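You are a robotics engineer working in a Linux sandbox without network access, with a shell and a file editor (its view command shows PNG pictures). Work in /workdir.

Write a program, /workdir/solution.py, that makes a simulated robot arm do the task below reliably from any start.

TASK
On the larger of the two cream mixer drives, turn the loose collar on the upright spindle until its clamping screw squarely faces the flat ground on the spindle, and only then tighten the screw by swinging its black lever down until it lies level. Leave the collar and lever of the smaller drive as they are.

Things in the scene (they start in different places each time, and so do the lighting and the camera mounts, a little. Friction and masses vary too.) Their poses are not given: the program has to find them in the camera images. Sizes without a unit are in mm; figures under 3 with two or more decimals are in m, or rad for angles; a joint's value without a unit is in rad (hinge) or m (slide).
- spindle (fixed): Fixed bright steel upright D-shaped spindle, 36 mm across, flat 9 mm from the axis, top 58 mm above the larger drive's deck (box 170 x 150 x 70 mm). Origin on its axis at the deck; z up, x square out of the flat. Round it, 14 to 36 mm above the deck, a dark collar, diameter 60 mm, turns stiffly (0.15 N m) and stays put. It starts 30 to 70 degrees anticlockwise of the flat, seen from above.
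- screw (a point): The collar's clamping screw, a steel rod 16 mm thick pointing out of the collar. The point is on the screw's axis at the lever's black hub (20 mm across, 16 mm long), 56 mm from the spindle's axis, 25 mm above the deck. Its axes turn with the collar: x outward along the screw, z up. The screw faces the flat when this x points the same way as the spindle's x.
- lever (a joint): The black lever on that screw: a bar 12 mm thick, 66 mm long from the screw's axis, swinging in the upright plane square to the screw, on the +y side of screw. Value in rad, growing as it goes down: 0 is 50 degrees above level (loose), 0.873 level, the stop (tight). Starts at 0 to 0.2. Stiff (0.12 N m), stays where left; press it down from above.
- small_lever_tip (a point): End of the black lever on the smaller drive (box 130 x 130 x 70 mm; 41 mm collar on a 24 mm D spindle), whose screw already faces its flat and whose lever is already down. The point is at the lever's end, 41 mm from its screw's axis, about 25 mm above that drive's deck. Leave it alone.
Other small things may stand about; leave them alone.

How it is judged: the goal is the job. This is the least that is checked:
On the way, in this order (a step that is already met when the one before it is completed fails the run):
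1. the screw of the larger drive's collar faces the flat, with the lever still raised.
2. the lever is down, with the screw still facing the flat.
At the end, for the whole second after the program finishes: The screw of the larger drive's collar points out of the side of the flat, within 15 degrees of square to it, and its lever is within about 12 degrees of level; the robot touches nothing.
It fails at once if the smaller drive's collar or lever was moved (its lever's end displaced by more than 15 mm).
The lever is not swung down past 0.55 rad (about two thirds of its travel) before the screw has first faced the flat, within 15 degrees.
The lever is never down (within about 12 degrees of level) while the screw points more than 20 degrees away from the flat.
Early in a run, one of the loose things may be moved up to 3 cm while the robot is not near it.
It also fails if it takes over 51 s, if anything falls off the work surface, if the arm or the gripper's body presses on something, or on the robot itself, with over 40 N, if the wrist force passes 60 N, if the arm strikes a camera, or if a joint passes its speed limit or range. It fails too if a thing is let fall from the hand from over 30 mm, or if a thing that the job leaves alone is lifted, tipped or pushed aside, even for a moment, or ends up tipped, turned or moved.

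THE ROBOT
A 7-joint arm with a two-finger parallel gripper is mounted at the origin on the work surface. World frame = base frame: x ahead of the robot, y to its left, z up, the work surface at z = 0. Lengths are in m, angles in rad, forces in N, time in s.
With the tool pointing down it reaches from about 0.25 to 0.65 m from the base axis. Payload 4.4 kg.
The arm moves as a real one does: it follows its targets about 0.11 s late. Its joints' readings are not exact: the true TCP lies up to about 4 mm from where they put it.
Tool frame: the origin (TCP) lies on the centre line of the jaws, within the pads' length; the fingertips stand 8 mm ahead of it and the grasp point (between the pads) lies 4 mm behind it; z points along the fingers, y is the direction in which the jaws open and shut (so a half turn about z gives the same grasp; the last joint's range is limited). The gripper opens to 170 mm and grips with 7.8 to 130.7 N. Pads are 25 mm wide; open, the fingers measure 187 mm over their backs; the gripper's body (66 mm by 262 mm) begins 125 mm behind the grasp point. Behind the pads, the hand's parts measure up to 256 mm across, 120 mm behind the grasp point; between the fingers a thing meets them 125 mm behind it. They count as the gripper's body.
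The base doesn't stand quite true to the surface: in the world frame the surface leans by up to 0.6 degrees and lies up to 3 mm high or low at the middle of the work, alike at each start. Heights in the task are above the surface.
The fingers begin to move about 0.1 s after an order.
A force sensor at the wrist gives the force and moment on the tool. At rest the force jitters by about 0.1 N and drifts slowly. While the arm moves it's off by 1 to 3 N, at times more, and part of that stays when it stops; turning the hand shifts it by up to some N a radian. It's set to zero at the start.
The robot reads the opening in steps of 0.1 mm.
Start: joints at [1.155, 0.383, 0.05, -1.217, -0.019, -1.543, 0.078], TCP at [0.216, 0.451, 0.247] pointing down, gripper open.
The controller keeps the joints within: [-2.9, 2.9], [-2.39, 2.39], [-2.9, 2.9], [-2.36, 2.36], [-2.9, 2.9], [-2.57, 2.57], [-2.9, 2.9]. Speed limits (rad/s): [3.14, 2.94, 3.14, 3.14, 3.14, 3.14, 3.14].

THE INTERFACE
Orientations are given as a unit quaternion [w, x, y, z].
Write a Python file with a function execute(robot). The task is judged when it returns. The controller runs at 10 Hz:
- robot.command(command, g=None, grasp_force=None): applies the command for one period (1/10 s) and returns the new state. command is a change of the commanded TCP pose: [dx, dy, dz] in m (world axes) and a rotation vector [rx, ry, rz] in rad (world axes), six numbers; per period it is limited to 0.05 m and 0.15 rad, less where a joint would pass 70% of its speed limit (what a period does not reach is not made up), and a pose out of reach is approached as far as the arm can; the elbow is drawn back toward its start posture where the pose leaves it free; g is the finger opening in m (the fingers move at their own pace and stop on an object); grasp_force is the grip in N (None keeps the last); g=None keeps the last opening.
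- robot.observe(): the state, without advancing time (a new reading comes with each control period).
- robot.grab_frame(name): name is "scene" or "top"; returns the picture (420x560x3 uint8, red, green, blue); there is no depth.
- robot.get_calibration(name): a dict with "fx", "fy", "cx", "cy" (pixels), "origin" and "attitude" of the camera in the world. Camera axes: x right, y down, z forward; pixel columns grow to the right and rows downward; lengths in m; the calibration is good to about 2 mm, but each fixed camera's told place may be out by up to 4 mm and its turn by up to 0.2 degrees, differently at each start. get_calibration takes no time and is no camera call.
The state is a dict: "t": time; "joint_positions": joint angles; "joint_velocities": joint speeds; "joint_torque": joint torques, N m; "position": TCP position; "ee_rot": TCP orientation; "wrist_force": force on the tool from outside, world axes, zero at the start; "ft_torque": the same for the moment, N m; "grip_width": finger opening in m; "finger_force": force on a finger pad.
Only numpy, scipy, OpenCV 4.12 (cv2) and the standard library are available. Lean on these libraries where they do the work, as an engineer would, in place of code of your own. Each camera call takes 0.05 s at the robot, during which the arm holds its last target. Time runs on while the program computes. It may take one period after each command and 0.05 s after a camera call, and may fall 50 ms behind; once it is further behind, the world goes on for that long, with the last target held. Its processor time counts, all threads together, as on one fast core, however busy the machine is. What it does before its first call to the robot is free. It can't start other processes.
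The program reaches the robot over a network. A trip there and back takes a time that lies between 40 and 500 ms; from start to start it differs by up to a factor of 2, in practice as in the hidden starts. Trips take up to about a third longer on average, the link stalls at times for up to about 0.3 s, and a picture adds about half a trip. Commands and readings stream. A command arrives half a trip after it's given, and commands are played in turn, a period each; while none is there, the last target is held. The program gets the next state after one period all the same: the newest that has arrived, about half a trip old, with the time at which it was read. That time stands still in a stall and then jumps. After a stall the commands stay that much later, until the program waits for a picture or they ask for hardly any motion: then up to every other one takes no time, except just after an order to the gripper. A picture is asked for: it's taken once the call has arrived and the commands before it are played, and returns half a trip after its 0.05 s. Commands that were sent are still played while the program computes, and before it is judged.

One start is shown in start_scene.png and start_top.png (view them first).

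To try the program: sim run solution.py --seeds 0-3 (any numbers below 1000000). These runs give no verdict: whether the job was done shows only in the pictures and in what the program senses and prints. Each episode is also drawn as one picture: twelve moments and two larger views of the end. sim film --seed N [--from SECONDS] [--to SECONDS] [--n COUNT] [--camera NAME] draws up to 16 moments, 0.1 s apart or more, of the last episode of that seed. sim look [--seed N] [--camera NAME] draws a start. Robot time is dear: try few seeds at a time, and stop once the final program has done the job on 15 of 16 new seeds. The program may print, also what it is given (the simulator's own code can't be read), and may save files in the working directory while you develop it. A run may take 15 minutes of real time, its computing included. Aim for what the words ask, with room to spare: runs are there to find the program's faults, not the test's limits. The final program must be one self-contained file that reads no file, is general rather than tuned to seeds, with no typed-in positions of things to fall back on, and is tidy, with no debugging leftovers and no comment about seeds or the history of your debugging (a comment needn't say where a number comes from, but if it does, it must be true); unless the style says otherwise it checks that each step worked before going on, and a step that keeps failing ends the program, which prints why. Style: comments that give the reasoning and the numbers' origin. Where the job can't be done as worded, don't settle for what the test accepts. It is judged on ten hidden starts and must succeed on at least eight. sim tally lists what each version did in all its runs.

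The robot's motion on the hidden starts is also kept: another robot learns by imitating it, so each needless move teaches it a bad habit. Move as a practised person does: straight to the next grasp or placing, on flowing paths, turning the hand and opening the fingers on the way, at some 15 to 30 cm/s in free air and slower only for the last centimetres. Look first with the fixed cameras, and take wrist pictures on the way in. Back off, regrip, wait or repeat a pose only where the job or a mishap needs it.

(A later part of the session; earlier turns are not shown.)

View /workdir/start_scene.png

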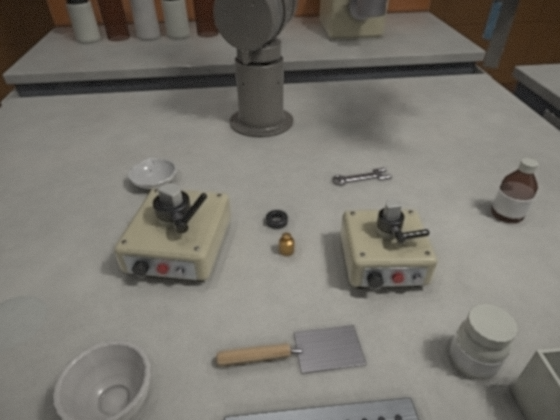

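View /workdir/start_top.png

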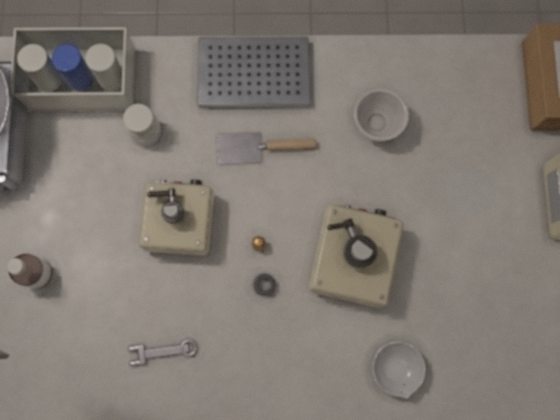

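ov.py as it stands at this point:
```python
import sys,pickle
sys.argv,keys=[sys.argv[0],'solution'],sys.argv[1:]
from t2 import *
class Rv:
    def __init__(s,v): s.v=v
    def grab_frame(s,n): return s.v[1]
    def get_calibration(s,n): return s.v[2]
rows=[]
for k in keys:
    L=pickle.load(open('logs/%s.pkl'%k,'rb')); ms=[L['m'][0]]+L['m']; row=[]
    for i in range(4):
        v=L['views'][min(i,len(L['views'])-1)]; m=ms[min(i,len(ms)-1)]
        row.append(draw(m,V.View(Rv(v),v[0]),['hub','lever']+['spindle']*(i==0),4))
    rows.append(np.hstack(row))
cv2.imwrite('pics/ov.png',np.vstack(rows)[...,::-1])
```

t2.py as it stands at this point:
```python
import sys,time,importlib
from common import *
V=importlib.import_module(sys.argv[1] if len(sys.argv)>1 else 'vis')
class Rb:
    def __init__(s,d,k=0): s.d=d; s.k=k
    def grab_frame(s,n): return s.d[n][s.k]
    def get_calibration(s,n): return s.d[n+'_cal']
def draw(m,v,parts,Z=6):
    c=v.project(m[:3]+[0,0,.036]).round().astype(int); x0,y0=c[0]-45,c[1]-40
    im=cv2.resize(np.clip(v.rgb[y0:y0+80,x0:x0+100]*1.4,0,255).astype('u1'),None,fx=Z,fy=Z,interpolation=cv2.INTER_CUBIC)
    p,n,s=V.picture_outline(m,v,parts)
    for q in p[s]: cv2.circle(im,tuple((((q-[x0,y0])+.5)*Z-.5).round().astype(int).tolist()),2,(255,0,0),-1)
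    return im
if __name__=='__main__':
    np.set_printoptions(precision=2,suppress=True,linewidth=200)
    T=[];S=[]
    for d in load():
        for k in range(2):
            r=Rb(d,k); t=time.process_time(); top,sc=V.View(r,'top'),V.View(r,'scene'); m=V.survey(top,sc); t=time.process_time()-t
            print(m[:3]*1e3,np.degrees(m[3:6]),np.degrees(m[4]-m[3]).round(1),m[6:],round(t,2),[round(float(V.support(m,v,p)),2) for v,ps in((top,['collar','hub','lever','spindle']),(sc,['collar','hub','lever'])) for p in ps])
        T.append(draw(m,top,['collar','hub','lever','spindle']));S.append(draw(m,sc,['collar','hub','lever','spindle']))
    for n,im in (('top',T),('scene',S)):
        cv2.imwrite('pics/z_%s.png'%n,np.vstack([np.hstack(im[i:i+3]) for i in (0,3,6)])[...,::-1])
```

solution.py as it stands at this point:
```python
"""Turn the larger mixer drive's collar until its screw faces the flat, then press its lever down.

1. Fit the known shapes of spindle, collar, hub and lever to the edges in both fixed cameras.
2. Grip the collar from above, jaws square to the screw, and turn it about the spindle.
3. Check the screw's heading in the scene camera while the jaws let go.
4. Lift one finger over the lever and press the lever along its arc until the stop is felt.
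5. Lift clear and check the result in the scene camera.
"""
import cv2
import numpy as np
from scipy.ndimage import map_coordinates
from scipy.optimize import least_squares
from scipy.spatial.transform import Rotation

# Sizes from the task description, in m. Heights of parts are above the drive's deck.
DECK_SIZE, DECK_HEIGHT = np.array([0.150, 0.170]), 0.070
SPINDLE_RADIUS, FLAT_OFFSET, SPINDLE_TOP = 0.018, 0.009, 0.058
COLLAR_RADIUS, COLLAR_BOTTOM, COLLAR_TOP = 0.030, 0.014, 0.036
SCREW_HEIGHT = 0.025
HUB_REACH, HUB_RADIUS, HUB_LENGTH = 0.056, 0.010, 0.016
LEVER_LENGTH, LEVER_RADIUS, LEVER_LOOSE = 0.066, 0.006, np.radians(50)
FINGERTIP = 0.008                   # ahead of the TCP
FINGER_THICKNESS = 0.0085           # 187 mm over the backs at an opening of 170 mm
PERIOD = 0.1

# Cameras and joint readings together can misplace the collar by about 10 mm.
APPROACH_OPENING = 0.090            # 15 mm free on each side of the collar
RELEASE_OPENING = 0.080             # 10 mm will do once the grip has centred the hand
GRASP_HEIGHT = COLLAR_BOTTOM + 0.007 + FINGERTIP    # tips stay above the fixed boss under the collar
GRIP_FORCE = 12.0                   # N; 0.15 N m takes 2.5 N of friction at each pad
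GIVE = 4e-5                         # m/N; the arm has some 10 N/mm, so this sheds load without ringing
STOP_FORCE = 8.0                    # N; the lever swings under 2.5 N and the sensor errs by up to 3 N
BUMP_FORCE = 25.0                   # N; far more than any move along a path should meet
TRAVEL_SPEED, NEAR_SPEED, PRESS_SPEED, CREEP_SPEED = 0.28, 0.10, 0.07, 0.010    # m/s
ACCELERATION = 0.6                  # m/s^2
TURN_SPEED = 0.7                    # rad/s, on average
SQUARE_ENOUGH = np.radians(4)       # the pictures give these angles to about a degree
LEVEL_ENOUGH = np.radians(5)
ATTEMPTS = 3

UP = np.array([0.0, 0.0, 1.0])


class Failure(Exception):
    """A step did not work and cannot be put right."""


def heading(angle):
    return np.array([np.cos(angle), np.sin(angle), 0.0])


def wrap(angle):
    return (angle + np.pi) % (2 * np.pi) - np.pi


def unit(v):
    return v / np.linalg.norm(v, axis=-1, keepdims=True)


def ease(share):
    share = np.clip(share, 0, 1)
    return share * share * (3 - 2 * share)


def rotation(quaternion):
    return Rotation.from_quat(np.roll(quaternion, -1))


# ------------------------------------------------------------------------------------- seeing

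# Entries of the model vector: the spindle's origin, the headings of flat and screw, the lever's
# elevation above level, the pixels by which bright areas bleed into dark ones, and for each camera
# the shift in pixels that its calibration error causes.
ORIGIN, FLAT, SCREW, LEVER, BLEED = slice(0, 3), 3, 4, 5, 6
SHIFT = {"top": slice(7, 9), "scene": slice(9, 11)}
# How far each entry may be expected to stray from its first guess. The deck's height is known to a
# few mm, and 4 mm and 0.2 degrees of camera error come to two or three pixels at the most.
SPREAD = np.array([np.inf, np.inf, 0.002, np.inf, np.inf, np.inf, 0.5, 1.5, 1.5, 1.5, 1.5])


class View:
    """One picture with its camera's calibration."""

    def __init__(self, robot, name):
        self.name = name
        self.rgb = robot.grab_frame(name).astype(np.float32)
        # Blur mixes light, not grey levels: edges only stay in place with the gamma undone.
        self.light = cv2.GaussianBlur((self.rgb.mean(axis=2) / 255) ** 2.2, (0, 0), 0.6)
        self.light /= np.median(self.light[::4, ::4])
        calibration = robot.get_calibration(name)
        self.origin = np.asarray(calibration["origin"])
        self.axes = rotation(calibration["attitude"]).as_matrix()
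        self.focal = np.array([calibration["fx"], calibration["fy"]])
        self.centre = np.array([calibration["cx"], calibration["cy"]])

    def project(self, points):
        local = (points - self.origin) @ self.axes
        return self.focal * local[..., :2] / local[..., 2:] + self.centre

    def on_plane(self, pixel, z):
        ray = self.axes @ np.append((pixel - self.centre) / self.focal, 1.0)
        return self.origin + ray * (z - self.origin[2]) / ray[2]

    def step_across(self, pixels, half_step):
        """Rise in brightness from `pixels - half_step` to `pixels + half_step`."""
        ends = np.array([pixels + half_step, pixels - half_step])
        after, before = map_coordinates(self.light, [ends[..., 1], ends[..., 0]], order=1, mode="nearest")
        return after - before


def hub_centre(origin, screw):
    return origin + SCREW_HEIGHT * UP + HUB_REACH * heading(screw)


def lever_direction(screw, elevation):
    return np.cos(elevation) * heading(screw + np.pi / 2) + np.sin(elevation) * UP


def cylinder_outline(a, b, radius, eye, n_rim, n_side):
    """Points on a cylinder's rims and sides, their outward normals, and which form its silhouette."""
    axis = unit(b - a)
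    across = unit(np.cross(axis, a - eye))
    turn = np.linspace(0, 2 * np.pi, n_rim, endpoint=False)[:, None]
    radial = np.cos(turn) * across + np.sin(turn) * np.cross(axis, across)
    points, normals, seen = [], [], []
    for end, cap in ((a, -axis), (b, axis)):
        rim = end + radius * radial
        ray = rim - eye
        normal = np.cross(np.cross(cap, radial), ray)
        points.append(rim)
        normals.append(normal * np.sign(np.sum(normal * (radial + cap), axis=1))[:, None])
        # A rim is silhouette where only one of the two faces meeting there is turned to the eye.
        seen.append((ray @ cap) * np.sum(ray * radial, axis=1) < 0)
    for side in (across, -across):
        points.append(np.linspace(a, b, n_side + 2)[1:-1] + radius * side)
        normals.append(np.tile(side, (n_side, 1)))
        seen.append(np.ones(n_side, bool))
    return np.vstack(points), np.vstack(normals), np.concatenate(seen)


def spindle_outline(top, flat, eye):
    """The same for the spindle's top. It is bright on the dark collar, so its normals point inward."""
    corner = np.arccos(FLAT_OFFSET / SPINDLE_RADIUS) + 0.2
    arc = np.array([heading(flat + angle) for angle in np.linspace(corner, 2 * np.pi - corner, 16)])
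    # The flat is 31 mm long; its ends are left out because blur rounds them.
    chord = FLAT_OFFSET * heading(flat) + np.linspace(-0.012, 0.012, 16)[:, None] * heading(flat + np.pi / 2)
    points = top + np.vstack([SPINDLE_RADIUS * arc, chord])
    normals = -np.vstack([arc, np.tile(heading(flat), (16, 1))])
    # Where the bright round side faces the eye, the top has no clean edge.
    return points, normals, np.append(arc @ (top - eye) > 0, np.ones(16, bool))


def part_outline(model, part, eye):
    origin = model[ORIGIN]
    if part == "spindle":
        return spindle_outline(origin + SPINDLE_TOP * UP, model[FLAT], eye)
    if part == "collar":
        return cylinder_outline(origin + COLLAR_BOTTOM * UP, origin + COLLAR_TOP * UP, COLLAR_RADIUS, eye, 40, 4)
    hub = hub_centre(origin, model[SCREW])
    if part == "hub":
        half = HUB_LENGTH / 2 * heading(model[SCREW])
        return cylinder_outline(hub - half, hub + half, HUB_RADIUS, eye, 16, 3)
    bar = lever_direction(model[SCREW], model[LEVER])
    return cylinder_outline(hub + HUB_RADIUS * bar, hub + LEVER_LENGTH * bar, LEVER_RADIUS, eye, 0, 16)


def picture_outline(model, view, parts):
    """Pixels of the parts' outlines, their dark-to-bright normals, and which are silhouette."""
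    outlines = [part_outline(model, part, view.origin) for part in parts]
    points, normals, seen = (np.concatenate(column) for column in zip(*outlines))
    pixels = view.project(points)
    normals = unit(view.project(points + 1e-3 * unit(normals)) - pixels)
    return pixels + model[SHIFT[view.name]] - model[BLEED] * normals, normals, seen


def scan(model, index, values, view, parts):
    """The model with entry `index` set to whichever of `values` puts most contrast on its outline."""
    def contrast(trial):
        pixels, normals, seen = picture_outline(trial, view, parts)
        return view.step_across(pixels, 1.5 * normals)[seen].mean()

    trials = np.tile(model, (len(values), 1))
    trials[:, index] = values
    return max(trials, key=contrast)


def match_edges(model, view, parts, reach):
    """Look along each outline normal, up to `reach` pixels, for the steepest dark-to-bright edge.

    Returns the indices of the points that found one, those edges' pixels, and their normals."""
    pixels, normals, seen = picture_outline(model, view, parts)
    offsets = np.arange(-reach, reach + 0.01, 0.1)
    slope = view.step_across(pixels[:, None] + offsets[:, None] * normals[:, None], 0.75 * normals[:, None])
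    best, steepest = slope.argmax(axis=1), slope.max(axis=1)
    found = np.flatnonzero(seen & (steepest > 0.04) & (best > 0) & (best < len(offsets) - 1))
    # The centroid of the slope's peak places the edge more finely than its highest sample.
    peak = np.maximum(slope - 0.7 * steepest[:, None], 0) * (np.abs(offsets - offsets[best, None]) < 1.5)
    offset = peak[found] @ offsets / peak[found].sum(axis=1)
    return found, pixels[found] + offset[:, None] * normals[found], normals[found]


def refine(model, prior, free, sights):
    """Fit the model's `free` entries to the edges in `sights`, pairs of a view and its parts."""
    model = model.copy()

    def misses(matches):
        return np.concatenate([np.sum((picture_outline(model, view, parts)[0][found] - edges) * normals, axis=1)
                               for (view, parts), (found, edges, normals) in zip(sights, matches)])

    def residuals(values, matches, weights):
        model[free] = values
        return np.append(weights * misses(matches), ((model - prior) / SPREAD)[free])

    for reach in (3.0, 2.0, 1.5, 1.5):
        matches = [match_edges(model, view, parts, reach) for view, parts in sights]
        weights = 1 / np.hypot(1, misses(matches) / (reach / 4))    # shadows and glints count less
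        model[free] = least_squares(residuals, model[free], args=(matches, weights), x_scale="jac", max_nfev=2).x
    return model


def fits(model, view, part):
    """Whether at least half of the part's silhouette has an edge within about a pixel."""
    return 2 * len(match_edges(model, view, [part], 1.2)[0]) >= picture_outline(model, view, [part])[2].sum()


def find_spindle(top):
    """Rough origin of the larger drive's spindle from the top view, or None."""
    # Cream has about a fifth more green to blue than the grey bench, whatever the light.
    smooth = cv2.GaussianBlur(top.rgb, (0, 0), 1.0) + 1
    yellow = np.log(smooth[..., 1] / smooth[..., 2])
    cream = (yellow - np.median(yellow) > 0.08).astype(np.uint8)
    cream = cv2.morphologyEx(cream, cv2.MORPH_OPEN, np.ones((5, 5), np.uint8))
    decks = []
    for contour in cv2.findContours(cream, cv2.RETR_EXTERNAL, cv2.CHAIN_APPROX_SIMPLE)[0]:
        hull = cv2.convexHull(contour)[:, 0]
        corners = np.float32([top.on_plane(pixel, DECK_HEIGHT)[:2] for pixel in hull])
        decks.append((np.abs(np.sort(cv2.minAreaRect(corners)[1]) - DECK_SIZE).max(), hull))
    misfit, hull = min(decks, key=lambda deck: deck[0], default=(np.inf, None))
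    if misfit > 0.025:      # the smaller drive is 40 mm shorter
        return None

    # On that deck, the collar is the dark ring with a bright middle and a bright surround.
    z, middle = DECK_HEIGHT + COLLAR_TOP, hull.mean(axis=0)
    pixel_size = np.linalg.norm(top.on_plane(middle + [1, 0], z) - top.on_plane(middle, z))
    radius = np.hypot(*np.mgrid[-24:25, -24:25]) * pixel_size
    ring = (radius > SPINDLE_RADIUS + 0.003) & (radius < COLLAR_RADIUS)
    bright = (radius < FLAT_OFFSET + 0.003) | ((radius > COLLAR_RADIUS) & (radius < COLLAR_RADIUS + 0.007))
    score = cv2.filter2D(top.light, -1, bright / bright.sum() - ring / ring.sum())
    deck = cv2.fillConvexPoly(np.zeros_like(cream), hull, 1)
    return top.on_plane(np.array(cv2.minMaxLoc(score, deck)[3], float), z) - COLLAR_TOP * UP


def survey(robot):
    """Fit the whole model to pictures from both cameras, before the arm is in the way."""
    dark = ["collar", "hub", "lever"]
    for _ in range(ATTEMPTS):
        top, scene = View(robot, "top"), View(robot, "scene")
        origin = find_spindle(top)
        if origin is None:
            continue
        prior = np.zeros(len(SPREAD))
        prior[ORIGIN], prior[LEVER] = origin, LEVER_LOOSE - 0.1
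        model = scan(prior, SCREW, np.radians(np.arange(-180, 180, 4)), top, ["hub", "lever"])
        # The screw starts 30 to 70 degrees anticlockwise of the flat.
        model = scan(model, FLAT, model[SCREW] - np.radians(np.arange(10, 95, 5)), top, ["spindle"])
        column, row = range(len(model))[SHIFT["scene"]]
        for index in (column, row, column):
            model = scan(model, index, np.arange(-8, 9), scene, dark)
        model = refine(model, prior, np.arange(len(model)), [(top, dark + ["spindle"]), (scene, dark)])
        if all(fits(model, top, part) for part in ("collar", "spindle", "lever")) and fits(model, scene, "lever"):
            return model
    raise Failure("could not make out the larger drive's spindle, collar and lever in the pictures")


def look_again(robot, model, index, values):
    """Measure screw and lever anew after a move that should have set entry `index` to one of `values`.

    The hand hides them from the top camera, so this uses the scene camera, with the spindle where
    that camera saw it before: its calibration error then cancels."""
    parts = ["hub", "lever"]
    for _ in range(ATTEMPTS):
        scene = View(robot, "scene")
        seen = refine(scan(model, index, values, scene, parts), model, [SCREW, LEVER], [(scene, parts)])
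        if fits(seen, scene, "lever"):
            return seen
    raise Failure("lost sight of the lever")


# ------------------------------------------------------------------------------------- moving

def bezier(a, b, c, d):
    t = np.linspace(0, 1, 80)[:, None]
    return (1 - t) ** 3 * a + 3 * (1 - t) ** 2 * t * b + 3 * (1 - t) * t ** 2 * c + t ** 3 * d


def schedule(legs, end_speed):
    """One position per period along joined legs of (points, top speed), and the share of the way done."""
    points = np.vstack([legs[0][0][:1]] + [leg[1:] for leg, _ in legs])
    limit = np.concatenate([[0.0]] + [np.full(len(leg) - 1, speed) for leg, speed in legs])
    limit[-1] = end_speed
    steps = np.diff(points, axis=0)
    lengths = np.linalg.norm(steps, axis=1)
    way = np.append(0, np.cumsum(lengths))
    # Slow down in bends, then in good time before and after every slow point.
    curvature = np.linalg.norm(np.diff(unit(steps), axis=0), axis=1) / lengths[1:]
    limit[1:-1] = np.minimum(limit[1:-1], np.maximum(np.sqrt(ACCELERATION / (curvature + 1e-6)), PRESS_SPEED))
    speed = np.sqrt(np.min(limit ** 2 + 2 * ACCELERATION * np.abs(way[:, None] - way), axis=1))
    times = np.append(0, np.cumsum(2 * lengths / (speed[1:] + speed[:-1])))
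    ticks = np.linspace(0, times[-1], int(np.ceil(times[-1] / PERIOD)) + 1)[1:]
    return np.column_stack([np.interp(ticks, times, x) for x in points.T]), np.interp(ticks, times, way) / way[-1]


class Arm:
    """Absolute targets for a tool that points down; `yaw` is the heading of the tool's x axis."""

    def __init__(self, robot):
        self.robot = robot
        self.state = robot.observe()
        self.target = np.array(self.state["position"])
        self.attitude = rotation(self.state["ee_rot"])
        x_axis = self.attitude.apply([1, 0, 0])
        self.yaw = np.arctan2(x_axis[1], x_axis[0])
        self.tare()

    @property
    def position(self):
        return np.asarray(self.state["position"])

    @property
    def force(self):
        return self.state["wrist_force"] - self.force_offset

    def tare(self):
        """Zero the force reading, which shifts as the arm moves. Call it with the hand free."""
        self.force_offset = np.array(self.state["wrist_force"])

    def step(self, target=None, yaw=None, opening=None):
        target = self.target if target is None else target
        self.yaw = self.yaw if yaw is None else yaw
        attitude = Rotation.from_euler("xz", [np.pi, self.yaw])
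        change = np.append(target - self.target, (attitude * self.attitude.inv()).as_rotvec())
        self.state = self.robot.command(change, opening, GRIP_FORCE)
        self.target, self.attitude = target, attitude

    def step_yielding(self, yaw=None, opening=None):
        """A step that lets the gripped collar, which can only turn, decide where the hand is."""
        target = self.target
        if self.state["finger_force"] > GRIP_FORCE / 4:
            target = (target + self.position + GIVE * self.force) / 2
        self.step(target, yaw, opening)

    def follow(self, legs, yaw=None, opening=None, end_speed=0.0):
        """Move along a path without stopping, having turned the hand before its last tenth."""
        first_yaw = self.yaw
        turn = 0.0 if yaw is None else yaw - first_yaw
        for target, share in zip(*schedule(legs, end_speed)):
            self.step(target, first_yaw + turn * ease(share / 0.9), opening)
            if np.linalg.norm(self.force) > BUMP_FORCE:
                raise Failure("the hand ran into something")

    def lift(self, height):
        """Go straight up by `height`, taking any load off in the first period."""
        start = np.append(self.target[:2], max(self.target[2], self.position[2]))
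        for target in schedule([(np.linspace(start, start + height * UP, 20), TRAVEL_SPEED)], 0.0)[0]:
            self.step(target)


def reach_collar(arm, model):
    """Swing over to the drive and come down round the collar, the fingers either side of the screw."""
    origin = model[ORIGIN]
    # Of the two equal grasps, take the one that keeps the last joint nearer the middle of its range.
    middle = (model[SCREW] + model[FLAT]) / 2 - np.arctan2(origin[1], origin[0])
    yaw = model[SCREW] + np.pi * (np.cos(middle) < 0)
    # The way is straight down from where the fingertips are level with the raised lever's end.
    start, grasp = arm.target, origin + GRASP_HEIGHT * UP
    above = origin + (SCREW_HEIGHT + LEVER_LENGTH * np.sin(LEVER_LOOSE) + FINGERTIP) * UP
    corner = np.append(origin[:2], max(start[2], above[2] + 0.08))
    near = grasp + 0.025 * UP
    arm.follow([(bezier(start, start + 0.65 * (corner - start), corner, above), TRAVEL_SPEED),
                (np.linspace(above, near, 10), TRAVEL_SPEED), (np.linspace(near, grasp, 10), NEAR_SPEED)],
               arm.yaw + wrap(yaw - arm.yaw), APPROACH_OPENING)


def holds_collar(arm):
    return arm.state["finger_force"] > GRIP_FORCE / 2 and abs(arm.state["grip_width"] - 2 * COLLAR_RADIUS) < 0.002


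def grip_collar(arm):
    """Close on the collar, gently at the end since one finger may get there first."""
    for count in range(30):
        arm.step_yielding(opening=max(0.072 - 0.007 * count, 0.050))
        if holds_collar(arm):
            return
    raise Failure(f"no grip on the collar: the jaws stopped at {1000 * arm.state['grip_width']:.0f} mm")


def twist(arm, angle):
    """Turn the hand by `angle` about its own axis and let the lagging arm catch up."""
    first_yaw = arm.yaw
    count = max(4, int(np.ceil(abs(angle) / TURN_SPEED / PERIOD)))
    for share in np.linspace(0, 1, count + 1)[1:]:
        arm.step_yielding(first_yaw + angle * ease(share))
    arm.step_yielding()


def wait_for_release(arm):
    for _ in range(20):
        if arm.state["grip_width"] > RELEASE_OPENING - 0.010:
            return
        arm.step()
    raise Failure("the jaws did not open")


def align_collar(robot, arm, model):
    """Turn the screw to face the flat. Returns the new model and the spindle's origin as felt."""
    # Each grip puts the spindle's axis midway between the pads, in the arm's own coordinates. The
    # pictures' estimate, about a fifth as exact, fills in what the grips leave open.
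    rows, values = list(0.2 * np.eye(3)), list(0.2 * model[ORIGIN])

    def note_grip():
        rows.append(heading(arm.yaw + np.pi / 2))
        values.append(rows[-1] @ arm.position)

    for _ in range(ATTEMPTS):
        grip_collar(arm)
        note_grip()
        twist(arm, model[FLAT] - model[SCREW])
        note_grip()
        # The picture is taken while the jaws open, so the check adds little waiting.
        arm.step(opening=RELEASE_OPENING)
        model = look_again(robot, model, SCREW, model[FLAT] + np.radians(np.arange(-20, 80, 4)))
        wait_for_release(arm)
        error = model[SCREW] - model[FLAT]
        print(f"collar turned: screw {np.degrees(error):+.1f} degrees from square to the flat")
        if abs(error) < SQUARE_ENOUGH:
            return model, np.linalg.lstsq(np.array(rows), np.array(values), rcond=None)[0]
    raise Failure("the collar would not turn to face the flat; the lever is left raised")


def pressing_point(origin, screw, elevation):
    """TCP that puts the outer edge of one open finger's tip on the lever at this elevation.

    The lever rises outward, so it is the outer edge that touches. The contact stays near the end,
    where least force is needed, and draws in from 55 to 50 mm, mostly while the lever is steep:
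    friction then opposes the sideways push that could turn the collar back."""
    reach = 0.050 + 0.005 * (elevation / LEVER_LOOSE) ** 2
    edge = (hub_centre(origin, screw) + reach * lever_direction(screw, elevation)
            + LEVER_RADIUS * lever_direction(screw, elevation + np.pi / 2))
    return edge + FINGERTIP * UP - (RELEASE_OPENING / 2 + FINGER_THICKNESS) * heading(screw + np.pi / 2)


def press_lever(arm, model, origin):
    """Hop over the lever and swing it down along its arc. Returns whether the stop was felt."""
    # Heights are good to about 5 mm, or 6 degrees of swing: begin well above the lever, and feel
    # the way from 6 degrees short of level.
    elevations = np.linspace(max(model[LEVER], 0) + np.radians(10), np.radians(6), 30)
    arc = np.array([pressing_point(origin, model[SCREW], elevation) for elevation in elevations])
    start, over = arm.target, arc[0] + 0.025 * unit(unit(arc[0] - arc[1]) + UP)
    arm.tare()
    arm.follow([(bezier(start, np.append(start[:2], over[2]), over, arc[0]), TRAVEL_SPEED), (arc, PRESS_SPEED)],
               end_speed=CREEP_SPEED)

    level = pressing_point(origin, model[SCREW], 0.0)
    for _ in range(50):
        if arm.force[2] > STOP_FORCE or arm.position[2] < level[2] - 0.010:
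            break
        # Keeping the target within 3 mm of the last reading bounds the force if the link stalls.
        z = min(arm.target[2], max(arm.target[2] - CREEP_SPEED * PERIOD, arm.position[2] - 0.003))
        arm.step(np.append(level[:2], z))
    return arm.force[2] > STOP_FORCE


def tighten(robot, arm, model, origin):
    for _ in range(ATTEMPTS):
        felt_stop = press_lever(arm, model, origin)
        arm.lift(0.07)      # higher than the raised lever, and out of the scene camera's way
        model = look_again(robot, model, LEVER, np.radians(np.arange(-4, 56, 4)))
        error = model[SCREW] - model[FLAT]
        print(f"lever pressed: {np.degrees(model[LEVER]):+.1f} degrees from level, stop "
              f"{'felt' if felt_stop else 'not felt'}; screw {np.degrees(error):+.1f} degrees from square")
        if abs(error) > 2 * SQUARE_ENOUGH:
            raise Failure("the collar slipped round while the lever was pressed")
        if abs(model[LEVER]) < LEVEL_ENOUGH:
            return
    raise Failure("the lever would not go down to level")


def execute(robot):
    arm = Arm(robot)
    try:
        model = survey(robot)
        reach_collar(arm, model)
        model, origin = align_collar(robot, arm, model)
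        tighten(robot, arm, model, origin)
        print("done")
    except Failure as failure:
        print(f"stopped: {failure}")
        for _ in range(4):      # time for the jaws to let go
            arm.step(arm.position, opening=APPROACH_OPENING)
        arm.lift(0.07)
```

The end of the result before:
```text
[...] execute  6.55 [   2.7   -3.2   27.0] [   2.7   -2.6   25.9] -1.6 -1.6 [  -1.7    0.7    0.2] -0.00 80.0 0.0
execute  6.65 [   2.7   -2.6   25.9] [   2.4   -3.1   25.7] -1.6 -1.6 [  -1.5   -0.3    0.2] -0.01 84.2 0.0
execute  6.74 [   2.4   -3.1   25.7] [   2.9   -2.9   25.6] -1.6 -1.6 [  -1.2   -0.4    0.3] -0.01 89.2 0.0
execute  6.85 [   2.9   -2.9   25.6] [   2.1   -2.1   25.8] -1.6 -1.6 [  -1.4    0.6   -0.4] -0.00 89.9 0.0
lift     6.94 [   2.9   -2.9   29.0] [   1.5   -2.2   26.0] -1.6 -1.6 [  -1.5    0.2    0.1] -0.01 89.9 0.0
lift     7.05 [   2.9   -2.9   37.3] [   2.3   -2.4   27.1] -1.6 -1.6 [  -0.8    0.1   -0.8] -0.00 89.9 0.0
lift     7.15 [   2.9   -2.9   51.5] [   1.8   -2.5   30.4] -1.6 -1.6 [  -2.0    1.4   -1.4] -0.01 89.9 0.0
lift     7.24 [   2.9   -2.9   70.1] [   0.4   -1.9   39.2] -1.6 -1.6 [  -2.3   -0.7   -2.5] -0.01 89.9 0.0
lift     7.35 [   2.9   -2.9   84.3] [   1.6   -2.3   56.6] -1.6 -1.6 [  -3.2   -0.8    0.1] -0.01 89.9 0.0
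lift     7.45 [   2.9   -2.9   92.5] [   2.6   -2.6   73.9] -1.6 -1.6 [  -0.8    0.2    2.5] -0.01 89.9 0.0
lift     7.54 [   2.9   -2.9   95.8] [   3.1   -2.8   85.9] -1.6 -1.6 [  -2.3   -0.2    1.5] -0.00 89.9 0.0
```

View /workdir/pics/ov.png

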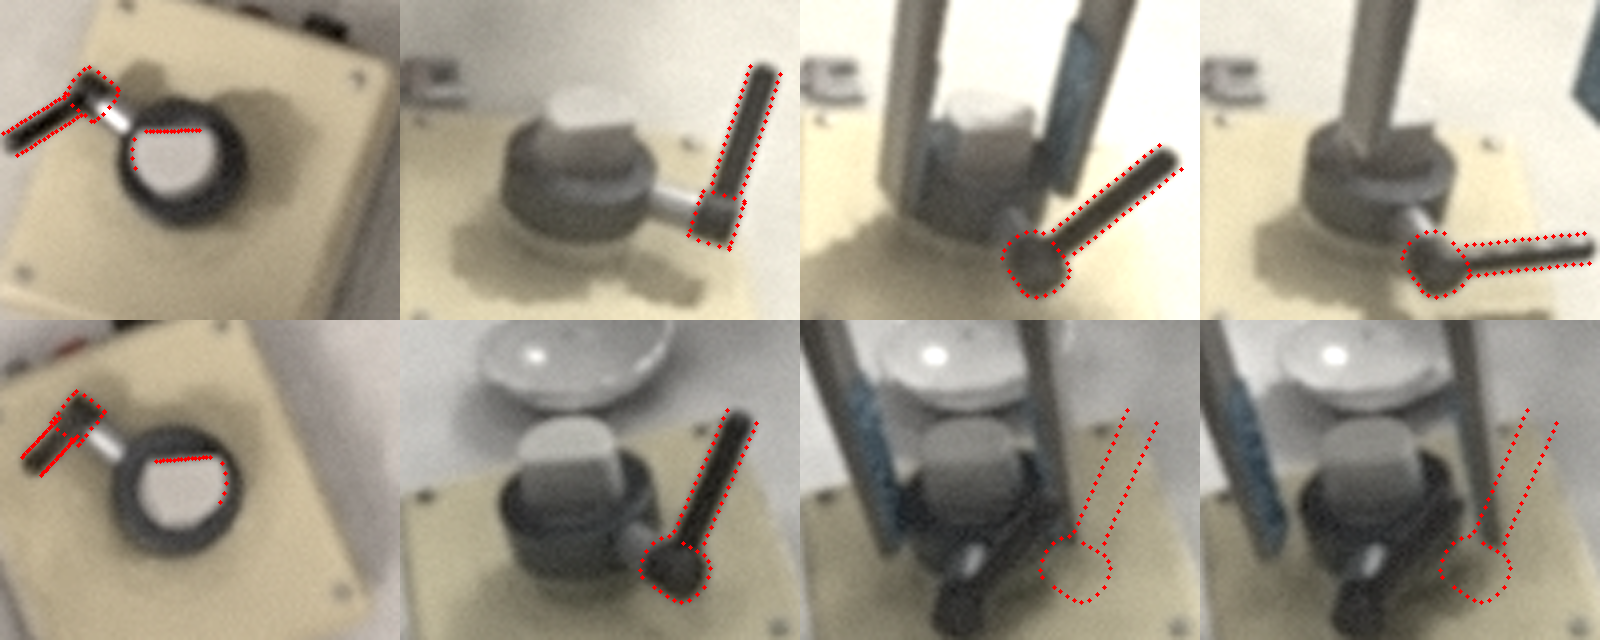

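```bash
cd /workdir; python3 - <<'E'
s=open('solution.py').read()
def rep(a,b):
    global s
    assert s.count(a)==1,a
    s=s.replace(a,b)
rep('''    def step_across(self, pixels, half_step):
        """Rise in brightness from `pixels - half_step` to `pixels + half_step`."""
        ends = np.array([pixels + half_step, pixels - half_step])
        after, before = map_coordinates(self.light, [ends[..., 1], ends[..., 0]], order=1, mode="nearest")
        return after - before
''','''    def either_side(self, pixels, offsets):
        """Brightness at `pixels - offsets` and at `pixels + offsets`."""
        ends = np.array([pixels - offsets, pixels + offsets])
        return map_coordinates(self.light, [ends[..., 1], ends[..., 0]], order=1, mode="nearest")
''')
rep('''        return view.step_across(pixels, 1.5 * normals)[seen].mean()
''','''        dark, bright = view.either_side(pixels[seen], 1.5 * normals[seen])
        # A ratio, so that an edge in the hand's shadow counts as much as one in the light.
        return np.sum((bright - dark) / (bright + dark + 0.05)) / (len(dark) + 1)
''')
rep('''    slope = view.step_across(pixels[:, None] + offsets[:, None] * normals[:, None], 0.75 * normals[:, None])
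''','''    dark, bright = view.either_side(pixels[:, None] + offsets[:, None] * normals[:, None], 0.75 * normals[:, None])
    slope = bright - dark
''')
rep('steepest > 0.04','steepest > 0.025')
rep('''        return cylinder_outline(hub - half, hub + half, HUB_RADIUS, eye, 16, 3)
    bar = lever_direction(model[SCREW], model[LEVER])
    return cylinder_outline(hub + HUB_RADIUS * bar, hub + LEVER_LENGTH * bar, LEVER_RADIUS, eye, 0, 16)
''','''        points, normals, seen = cylinder_outline(hub - half, hub + half, HUB_RADIUS, eye, 24, 4)
    else:
        bar = lever_direction(model[SCREW], model[LEVER])
        points, normals, seen = cylinder_outline(hub + HUB_RADIUS * bar, hub + LEVER_LENGTH * bar,
                                                 LEVER_RADIUS, eye, 0, 16)
    return points, normals, seen & ~against_collar(points, origin, eye)
''')
rep('''def part_outline(''','''def against_collar(points, origin, eye):
    """Which points have the dark collar (or 3 mm of blur round it) behind them, so that black shows no edge."""
    rays = points - eye
    depths = (origin[2] + np.linspace(COLLAR_BOTTOM, COLLAR_TOP, 5) - eye[2]) / rays[:, 2:]
    crossings = eye[:2] + depths[..., None] * rays[:, None, :2]
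    return np.linalg.norm(crossings - origin[:2], axis=2).min(axis=1) < COLLAR_RADIUS + 0.003


def part_outline(''')
rep('''def fits(model, view, part):
    """Whether at least half of the part's silhouette has an edge within about a pixel."""
    return 2 * len(match_edges(model, view, [part], 1.2)[0]) >= picture_outline(model, view, [part])[2].sum()
''','''def support(model, view, parts):
    """The share of the parts' silhouette that has an edge within about a pixel."""
    return len(match_edges(model, view, parts, 1.2)[0]) / max(picture_outline(model, view, parts)[2].sum(), 1)
''')
rep('''        if all(fits(model, top, part) for part in ("collar", "spindle", "lever")) and fits(model, scene, "lever"):
''','''        checks = [(top, ["collar"]), (top, ["spindle"]), (top, ["hub", "lever"]), (scene, ["hub", "lever"])]
        if all(support(model, view, parts) > MIN_SUPPORT for view, parts in checks):
''')
rep('''        seen = refine(scan(model, index, values, scene, parts), model, [SCREW, LEVER], [(scene, parts)])
        if fits(seen, scene, "lever"):
''','''        rough = scan(model, index, values, scene, parts)
        seen = refine(rough, rough, [SCREW, LEVER], [(scene, parts)])
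        if support(seen, scene, parts) > MIN_SUPPORT:
''')
rep('''# few mm, and 4 mm and 0.2 degrees of camera error come to two or three pixels at the most.
SPREAD = np.array([np.inf, np.inf, 0.002, np.inf, np.inf, np.inf, 0.5, 1.5, 1.5, 1.5, 1.5])
''','''# few mm, the lever starts within a range of 0.2 rad, and 4 mm and 0.2 degrees of camera error come
# to a few pixels.
SPREAD = np.array([np.inf, np.inf, 0.002, np.inf, np.inf, 0.06, 0.5, 1.5, 1.5, 1.5, 1.5])
MIN_SUPPORT = 0.5                   # share of an outline that must lie on edges for a fit to count
''')
rep("target = (target + self.position + GIVE * self.force) / 2","target = target + 0.25 * (self.position + GIVE * self.force - target)")
rep("GIVE = 4e-5                         # m/N; the arm has some 10 N/mm, so this sheds load without ringing","GIVE = 1e-4                         # m/N; about the arm's own compliance, measured as some 10 N/mm")
open('solution.py','w').write(s)
E
sed -i 's/V.support(m,v,p)/V.support(m,v,[p])/' t2.py; python3 t2.py solution 2>&1 | tail -3
sed -i 's/m=V.survey(top,sc)/m=V.survey(r)/' t2.py; python3 t2.py solution
cat > re.py.txt <<'E'
E
rm re.py.txt; cat > rela.py <<'E'
import pickle,glob,sys,numpy as np,solution as V
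class Rv:
    def __init__(s,vs): s.vs={v[0]:v for v in vs}
    def grab_frame(s,n): return s.vs[n][1]
    def get_calibration(s,n): return s.vs[n][2]
for f in sorted(glob.glob('logs/*.pkl')):
    L=pickle.load(open(f,'rb')); vs=L['views']; m=V.survey(Rv(vs[:2])); out='%-22s flat %6.1f turn %5.1f lev %4.1f |'%(f,*np.degrees([m[3],m[4]-m[3],m[5]]))
    for i,v in enumerate(vs[2:4]):
        r=Rv([v]); 
        try:
            m=V.look_again(r,m,4,m[3]+np.radians(np.arange(-20,80,4))) if i==0 or 'o' not in L else V.look_again(r,m,5,np.radians(np.arange(-4,56,4)))
            sc=V.View(r,'scene'); out+=' err %5.1f lev %5.1f sup %.2f n %d |'%(np.degrees(m[4]-m[3]),np.degrees(m[5]),V.support(m,sc,['hub','lever']),V.picture_outline(m,sc,['hub','lever'])[2].sum())
        except V.Failure: out+=' LOST |'
    print(out)
E
python3 rela.py
```

```text
    r=Rb(d,k); t=time.process_time(); top,sc=V.View(r,'top'),V.View(r,'scene'); m=V.survey(top,sc); t=time.process_time()-t
                                                                                  ~~~~~~~~^^^^^^^^
TypeError: survey() takes 1 positional argument but 2 were given
[ 488.79 -203.24   67.69] [-1.51 44.12 47.59] 45.6 [ 0.06 -1.29  1.34 -1.1   2.12] 0.3 [1.0, 0.94, 0.91, 1.0, 0.77, 0.84, 1.0]
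[ 488.67 -203.28   67.69] [-1.8  44.19 47.5 ] 46.0 [ 0.08 -1.32  1.29 -1.11  2.14] 0.29 [1.0, 0.91, 0.97, 1.0, 0.75, 0.84, 1.0]
[517.28 185.22  70.88] [ 2.45 53.87 46.55] 51.4 [ 0.14 -0.05 -0.66 -0.11 -0.85] 0.3 [0.96, 0.72, 1.0, 1.0, 0.88, 0.91, 1.0]
[517.43 185.14  70.94] [ 2.32 53.85 46.57] 51.5 [ 0.13 -0.09 -0.56 -0.14 -0.87] 0.31 [0.94, 0.69, 1.0, 1.0, 0.88, 0.91, 1.0]
[ 468.94 -205.63   69.27] [-7.53 48.34 42.31] 55.9 [ 0.19  1.1  -0.12  0.89  0.75] 0.3 [0.9, 0.94, 1.0, 1.0, 0.75, 0.84, 1.0]
[ 469.05 -205.57   69.34] [-7.93 48.33 42.27] 56.3 [ 0.17  1.1  -0.03  0.87  0.73] 0.3 [0.92, 0.94, 1.0, 1.0, 0.77, 0.84, 1.0]
[ 465.11 -208.27   69.44] [-18.88  32.35  42.44] 51.2 [ 0.12 -0.42  0.28 -0.52  0.54] 0.29 [0.98, 0.94, 1.0, 1.0, 0.71, 0.91, 1.0]
[ 465.18 -208.33   69.44] [-18.44  32.27  42.4 ] 50.7 [ 0.12 -0.41  0.29 -0.5   0.51] 0.3 [0.98, 0.94, 0.97, 1.0, 0.71, 0.86, 1.0]
[482.91 187.59  70.89] [-24.33  32.83  45.75] 57.2 [ 0.17  0.05 -1.72 -0.06 -1.1 ] 0.3 [0.9, 0.66, 1.0, 1.0, 0.83, 0.94, 1.0]
[482.97 187.62  70.93] [-24.13  32.85  45.86] 57.0 [ 0.18  0.04 -1.66 -0.07 -1.09] 0.28 [0.85, 0.69, 1.0, 1.0, 0.81, 0.94, 1.0]
[542.27 201.08  70.65] [-25.29  41.78  46.92] 67.1 [ 0.17  0.55 -0.72  0.43 -0.76] 0.28 [0.92, 0.78, 0.97, 1.0, 0.88, 0.91, 1.0]
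[542.32 201.1   70.66] [-25.22  41.83  47.14] 67.0 [ 0.15  0.57 -0.7   0.43 -0.73] 0.3 [0.96, 0.78, 0.97, 1.0, 0.83, 0.88, 1.0]
[491.27 227.8   69.  ] [-18.77  36.11  43.38] 54.9 [0.09 0.42 0.87 0.38 0.94] 0.3 [1.0, 0.66, 1.0, 1.0, 0.88, 0.91, 1.0]
[491.22 227.78  69.01] [-18.11  36.05  43.23] 54.2 [0.08 0.41 0.82 0.39 0.94] 0.3 [1.0, 0.56, 1.0, 1.0, 0.85, 0.94, 0.97]
[ 486.79 -178.23   69.59] [-31.82  29.85  43.06] 61.7 [0.14 0.66 0.25 0.58 0.21] 0.29 [0.83, 0.78, 1.0, 1.0, 0.71, 0.87, 1.0]
[ 486.78 -178.19   69.57] [-31.91  29.76  43.04] 61.7 [0.15 0.64 0.23 0.62 0.19] 0.3 [0.83, 0.84, 1.0, 1.0, 0.69, 0.91, 0.96]
[ 525.65 -173.59   70.5 ] [-29.72  27.96  46.85] 57.7 [ 0.21 -0.57 -0.99 -0.65 -0.49] 0.28 [1.0, 0.78, 1.0, 1.0, 0.69, 0.88, 1.0]
[ 525.69 -173.61   70.49] [-29.87  27.97  46.87] 57.8 [ 0.2  -0.55 -0.96 -0.63 -0.48] 0.28 [1.0, 0.91, 1.0, 1.0, 0.69, 0.92, 1.0]
[507.42 189.15  70.39] [-44.01  -5.06  40.1 ] 38.9 [ 0.08 -0.34 -0.67 -0.49 -0.62] 0.3 [0.98, 0.66, 0.91, 1.0, 0.75, 0.7, 1.0]
[507.48 189.17  70.42] [-43.32  -5.04  40.11] 38.3 [ 0.07 -0.41 -0.66 -0.54 -0.62] 0.3 [0.98, 0.53, 0.91, 1.0, 0.69, 0.74, 1.0]
logs/488_-203.pkl      flat   -1.5 turn  45.7 lev 47.6 | err   0.3 lev  48.6 sup 0.85 n 26 | err   0.4 lev  49.4 sup 0.84 n 25 |
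logs/517_185.pkl       flat    2.4 turn  51.4 lev 46.6 | err   0.1 lev  46.2 sup 0.96 n 57 | err  -0.5 lev   0.1 sup 0.86 n 57 |
```

```bash
cd /workdir; cat solution.py dbg_tail.py > dbg.py; sim run dbg.py --seeds 1-7 | grep -v drawn; python3 rela.py
```

```text
seed 1: ran (10.9 s, 0.3 s of it while the program computed)
  peaks (forces smoothed over 0.04 s; joint_speed as a share of its limit): {'wrist_N': 26.0, 'joint_speed': 0.29}
  printed:
    model [ 488.7 -203.2   67.7] [-1.5 44.1 47.6] [ 0.1 -1.3  1.3 -1.1  2.1]
    collar turned: screw +0.6 degrees from square to the flat
    felt-seen [ 0.6 -3.   0. ] lever 48.8
    lever pressed: -1.3 degrees from level, stop felt; screw -0.2 degrees from square
    done
    log 488_-203
    {'reach_collar': (4.3, 36), 'grip_collar': (17.1, 5), 'twist': (27.4, 13), 'align_collar': (10.9, 1), 'wait_for_release': (2.1, 1), 'press_lever': (10.9, 24), 'lift': (16.8, 7)}
seed 2: ran (10.14 s, 0.29 s of it while the program computed)
  peaks (forces smoothed over 0.04 s; joint_speed as a share of its limit): {'wrist_N': 23.75, 'joint_speed': 0.29}
  printed:
    model [482.9 187.6  70.9] [-24.3  32.8  45.8] [ 0.2  0.1 -1.7 -0.1 -1.1]
    collar turned: screw +0.5 degrees from square to the flat
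    felt-seen [ 2.2 -0.9  0. ] lever 45.0
    lever pressed: -0.5 degrees from level, stop felt; screw +1.0 degrees from square
    done
    log 482_187
    {'reach_collar': (4.3, 24), 'grip_collar': (17.4, 5), 'twist': (24.8, 16), 'align_collar': (12.2, 1), 'wait_for_release': (1.0, 1), 'press_lever': (10.2, 24), 'lift': (20.2, 7)}
seed 3: ran (10.83 s, 0.3 s of it while the program computed)
  peaks (forces smoothed over 0.04 s; joint_speed as a share of its limit): {'wrist_N': 23.65, 'joint_speed': 0.31}
  printed:
    model [ 469.  -205.6   69.3] [-7.5 48.4 42.3] [ 0.2  1.1 -0.1  0.9  0.7]
    collar turned: screw +1.0 degrees from square to the flat
    felt-seen [ 0.6 -0.1  0. ] lever 42.8
    lever pressed: -1.2 degrees from level, stop felt; screw -0.1 degrees from square
    done
    log 469_-205
    {'reach_collar': (3.6, 35), 'grip_collar': (25.1, 5), 'twist': (24.6, 15), 'align_collar': (17.5, 1), 'wait_for_release': (0.7, 1), 'press_lever': (13.0, 23), 'lift': (20.1, 7)}
seed 4: ran (10.43 s, 0.29 s of it while the program computed)
  peaks (forces smoothed over 0.04 s; joint_speed as a share of its limit): {'wrist_N': 23.19, 'joint_speed': 0.31}
  printed:
    model [542.3 201.1  70.7] [-25.3  41.9  47.1] [ 0.2  0.6 -0.7  0.4 -0.8]
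    collar turned: screw +0.6 degrees from square to the flat
    felt-seen [ 4.  -1.8  0. ] lever 46.8
    lever pressed: -1.1 degrees from level, stop felt; screw -0.3 degrees from square
    done
    log 542_201
    {'reach_collar': (3.1, 25), 'grip_collar': (18.5, 5), 'twist': (21.2, 18), 'align_collar': (13.9, 1), 'wait_for_release': (2.4, 1), 'press_lever': (14.8, 25), 'lift': (23.7, 7)}
seed 5: ran (10.95 s, 0.28 s of it while the program computed)
  peaks (forces smoothed over 0.04 s; joint_speed as a share of its limit): {'wrist_N': 25.27, 'joint_speed': 0.3}
  printed:
    model [ 465.2 -208.3   69.4] [-18.9  32.4  42.5] [ 0.1 -0.4  0.3 -0.5  0.5]
    collar turned: screw +0.7 degrees from square to the flat
    felt-seen [ 0.7 -0.5 -0. ] lever 43.5
    lever pressed: -1.3 degrees from level, stop felt; screw -0.1 degrees from square
    done
    log 465_-208
    {'reach_collar': (3.5, 35), 'grip_collar': (27.3, 5), 'twist': (25.5, 14), 'align_collar': (19.8, 1), 'wait_for_release': (1.1, 1), 'press_lever': (11.2, 23), 'lift': (18.6, 7)}
seed 6: ran (17.58 s, 0.26 s of it while the program computed)
  peaks (forces smoothed over 0.04 s; joint_speed as a share of its limit): {'wrist_N': 25.32, 'joint_speed': 0.3}
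  printed:
    model [507.5 189.2  70.4] [-44.   -5.   40.1] [ 0.1 -0.3 -0.6 -0.5 -0.7]
    collar turned: screw +1.2 degrees from square to the flat
    felt-seen [2.1 0.3 0. ] lever 39.6
    lever pressed: +52.2 degrees from level, stop felt; screw +0.2 degrees from square
    lever pressed: +52.0 degrees from level, stop felt; screw +0.2 degrees from square
    lever pressed: +52.3 degrees from level, stop felt; screw +0.5 degrees from square
    stopped: the lever would not go down to level
    log 507_189
    {'reach_collar': (5.3, 24), 'grip_collar': (17.9, 6), 'twist': (25.3, 11), 'align_collar': (19.0, 1), 'wait_for_release': (1.9, 1), 'press_lever': (12.6, 73), 'lift': (19.1, 28), 'execute': (7.2, 4)}
seed 7: ran (11.37 s, 0.28 s of it while the program computed)
  peaks (forces smoothed over 0.04 s; joint_speed as a share of its limit): {'wrist_N': 24.6, 'joint_speed': 0.3}
  printed:
    model [ 486.7 -178.1   69.6] [-31.8  29.9  43. ] [0.1 0.7 0.2 0.6 0.2]
    collar turned: screw +0.7 degrees from square to the flat
    felt-seen [ 1.4 -1.2  0. ] lever 45.1
    lever pressed: -2.2 degrees from level, stop felt; screw -0.1 degrees from square
    done
    log 486_-178
    {'reach_collar': (5.3, 35), 'grip_collar': (26.7, 6), 'twist': (25.0, 17), 'align_collar': (8.8, 1), 'wait_for_release': (0.9, 1), 'press_lever': (15.3, 25), 'lift': (22.4, 7)}
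7 run
logs/465_-208.pkl      flat  -18.9 turn  51.2 lev 42.5 | err   0.7 lev  43.5 sup 0.82 n 28 | err  -0.1 lev  -1.3 sup 0.93 n 57 |
logs/469_-205.pkl      flat   -7.5 turn  55.9 lev 42.3 | err   1.0 lev  42.8 sup 0.96 n 26 | err  -0.1 lev  -1.2 sup 0.85 n 55 |
logs/482_187.pkl       flat  -24.3 turn  57.2 lev 45.8 | err   0.5 lev  45.0 sup 0.91 n 43 | err   1.0 lev  -0.5 sup 0.91 n 53 |
logs/486_-178.pkl      flat  -31.8 turn  61.7 lev 43.0 | err   0.7 lev  45.1 sup 0.78 n 37 | err  -0.1 lev  -2.2 sup 0.85 n 62 |
logs/488_-203.pkl      flat   -1.5 turn  45.7 lev 47.6 | err   0.6 lev  48.8 sup 0.85 n 26 | err  -0.2 lev  -1.3 sup 0.87 n 55 |
logs/507_189.pkl       flat  -44.0 turn  39.0 lev 40.1 | err   1.2 lev  39.6 sup 0.90 n 29 | err   0.2 lev  52.2 sup 0.75 n 24 |
logs/517_185.pkl       flat    2.4 turn  51.4 lev 46.6 | err   0.1 lev  46.2 sup 0.96 n 57 | err  -0.5 lev   0.1 sup 0.86 n 57 |
logs/542_201.pkl       flat  -25.3 turn  67.2 lev 47.1 | err   0.6 lev  46.8 sup 0.98 n 43 | err  -0.3 lev  -1.1 sup 0.87 n 53 |
```

```bash
cd /workdir; python3 ov.py 507_189 486_-178 542_201 482_187
```

View /workdir/pics/ov.png

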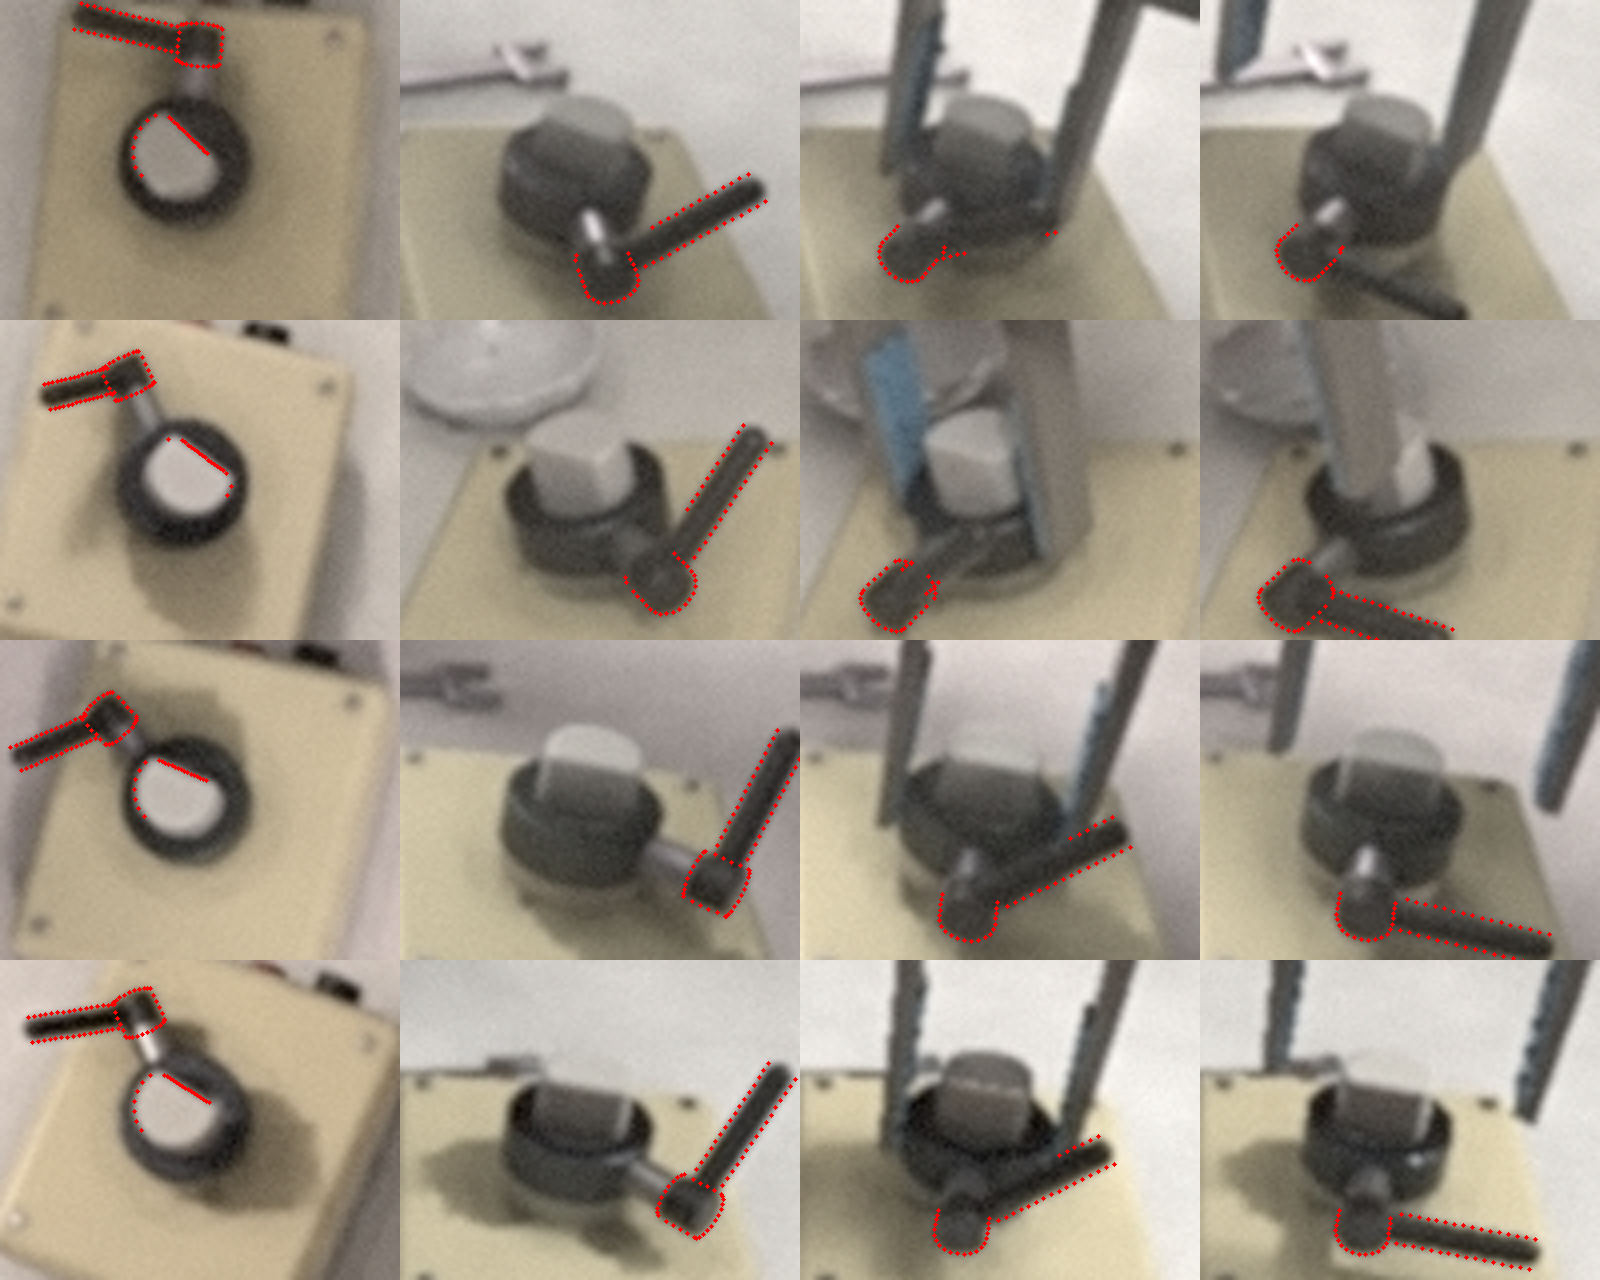

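```bash
cd /workdir; python3 - <<'E'
s=open('solution.py').read()
def rep(a,b):
    global s
    assert s.count(a)==1,a
    s=s.replace(a,b)
rep('''        # A ratio, so that an edge in the hand's shadow counts as much as one in the light.
        return np.sum((bright - dark) / (bright + dark + 0.05)) / (len(dark) + 1)
''','''        # A ratio, so that an edge in the hand's shadow counts as much as one in the light. Ten
        # blank points in the mean keep a nearly hidden outline from winning on a few lucky ones.
        return np.sum((bright - dark) / (bright + dark + 0.05)) / (len(dark) + 10)
''')
rep('''        rough = scan(model, index, values, scene, parts)
''','''        rough = scan(model, index, values, scene, ["lever"] if index == LEVER else parts)
''')
open('solution.py','w').write(s)
E
cat > margin.py <<'E'
import solution as V, numpy as np
def contrast(trial,view,parts):
    p,n,s=V.picture_outline(trial,view,parts); d,b=view.either_side(p[s],1.5*n[s]); return np.sum((b-d)/(b+d+.05))/(len(d)+10)
_s=V.scan
def scan(model,index,values,view,parts):
    t=np.tile(model,(len(values),1)); t[:,index]=values; c=np.array([contrast(x,view,parts) for x in t]); k=c.argmax()
    if index<6:
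        far=np.abs(values-values[k])>np.radians(25 if index==3 else 14); print('   %s%d %.2f/%.2f'%(view.name[0],index,c[k],c[far].max()),end='')
    return _s(model,index,values,view,parts)
V.scan=scan
exec(open('rela.py').read())
E
python3 margin.py
```

```text
   t4 0.47/0.07   t3 0.41/0.32   s4 0.28/0.08   s5 0.39/-0.01logs/465_-208.pkl      flat  -18.9 turn  51.2 lev 42.5 | err   0.7 lev  43.5 sup 0.82 n 28 | err  -0.1 lev  -1.3 sup 0.93 n 57 |
   t4 0.47/0.06   t3 0.40/0.32   s4 0.32/0.05   s5 0.33/0.02logs/469_-205.pkl      flat   -7.5 turn  55.9 lev 42.3 | err   1.0 lev  42.8 sup 0.96 n 26 | err  -0.1 lev  -1.2 sup 0.85 n 55 |
   t4 0.44/0.04   t3 0.48/0.34   s4 0.42/0.04   s5 0.49/-0.00logs/482_187.pkl       flat  -24.3 turn  57.2 lev 45.8 | err   0.5 lev  45.0 sup 0.91 n 43 | err   1.0 lev  -0.5 sup 0.91 n 53 |
   t4 0.46/0.03   t3 0.46/0.33   s4 0.27/0.05   s5 0.26/0.09logs/486_-178.pkl      flat  -31.8 turn  61.7 lev 43.0 | err   0.7 lev  45.1 sup 0.78 n 37 | err  -0.1 lev  -2.2 sup 0.85 n 62 |
   t4 0.39/0.09   t3 0.44/0.30   s4 0.24/0.07   s5 0.38/0.00logs/488_-203.pkl      flat   -1.5 turn  45.7 lev 47.6 | err   0.6 lev  48.8 sup 0.85 n 26 | err  -0.2 lev  -1.3 sup 0.87 n 55 |
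   t4 0.38/0.03   t3 0.43/0.33   s4 0.23/0.02   s5 0.17/0.02logs/507_189.pkl       flat  -44.0 turn  39.0 lev 40.1 | err   1.2 lev  39.6 sup 0.90 n 29 | err   0.2 lev  -0.8 sup 0.69 n 55 |
   t4 0.45/0.00   t3 0.41/0.34   s4 0.48/0.25   s5 0.39/-0.03logs/517_185.pkl       flat    2.5 turn  51.4 lev 46.6 | err   0.0 lev  46.2 sup 0.96 n 57 | err  -0.5 lev   0.1 sup 0.86 n 57 |
   t4 0.39/0.01   t3 0.50/0.37   s4 0.34/0.03   s5 0.29/0.01logs/542_201.pkl       flat  -25.3 turn  67.2 lev 47.1 | err   0.6 lev  46.8 sup 0.98 n 43 | err  -0.3 lev  -1.1 sup 0.87 n 53 |
```

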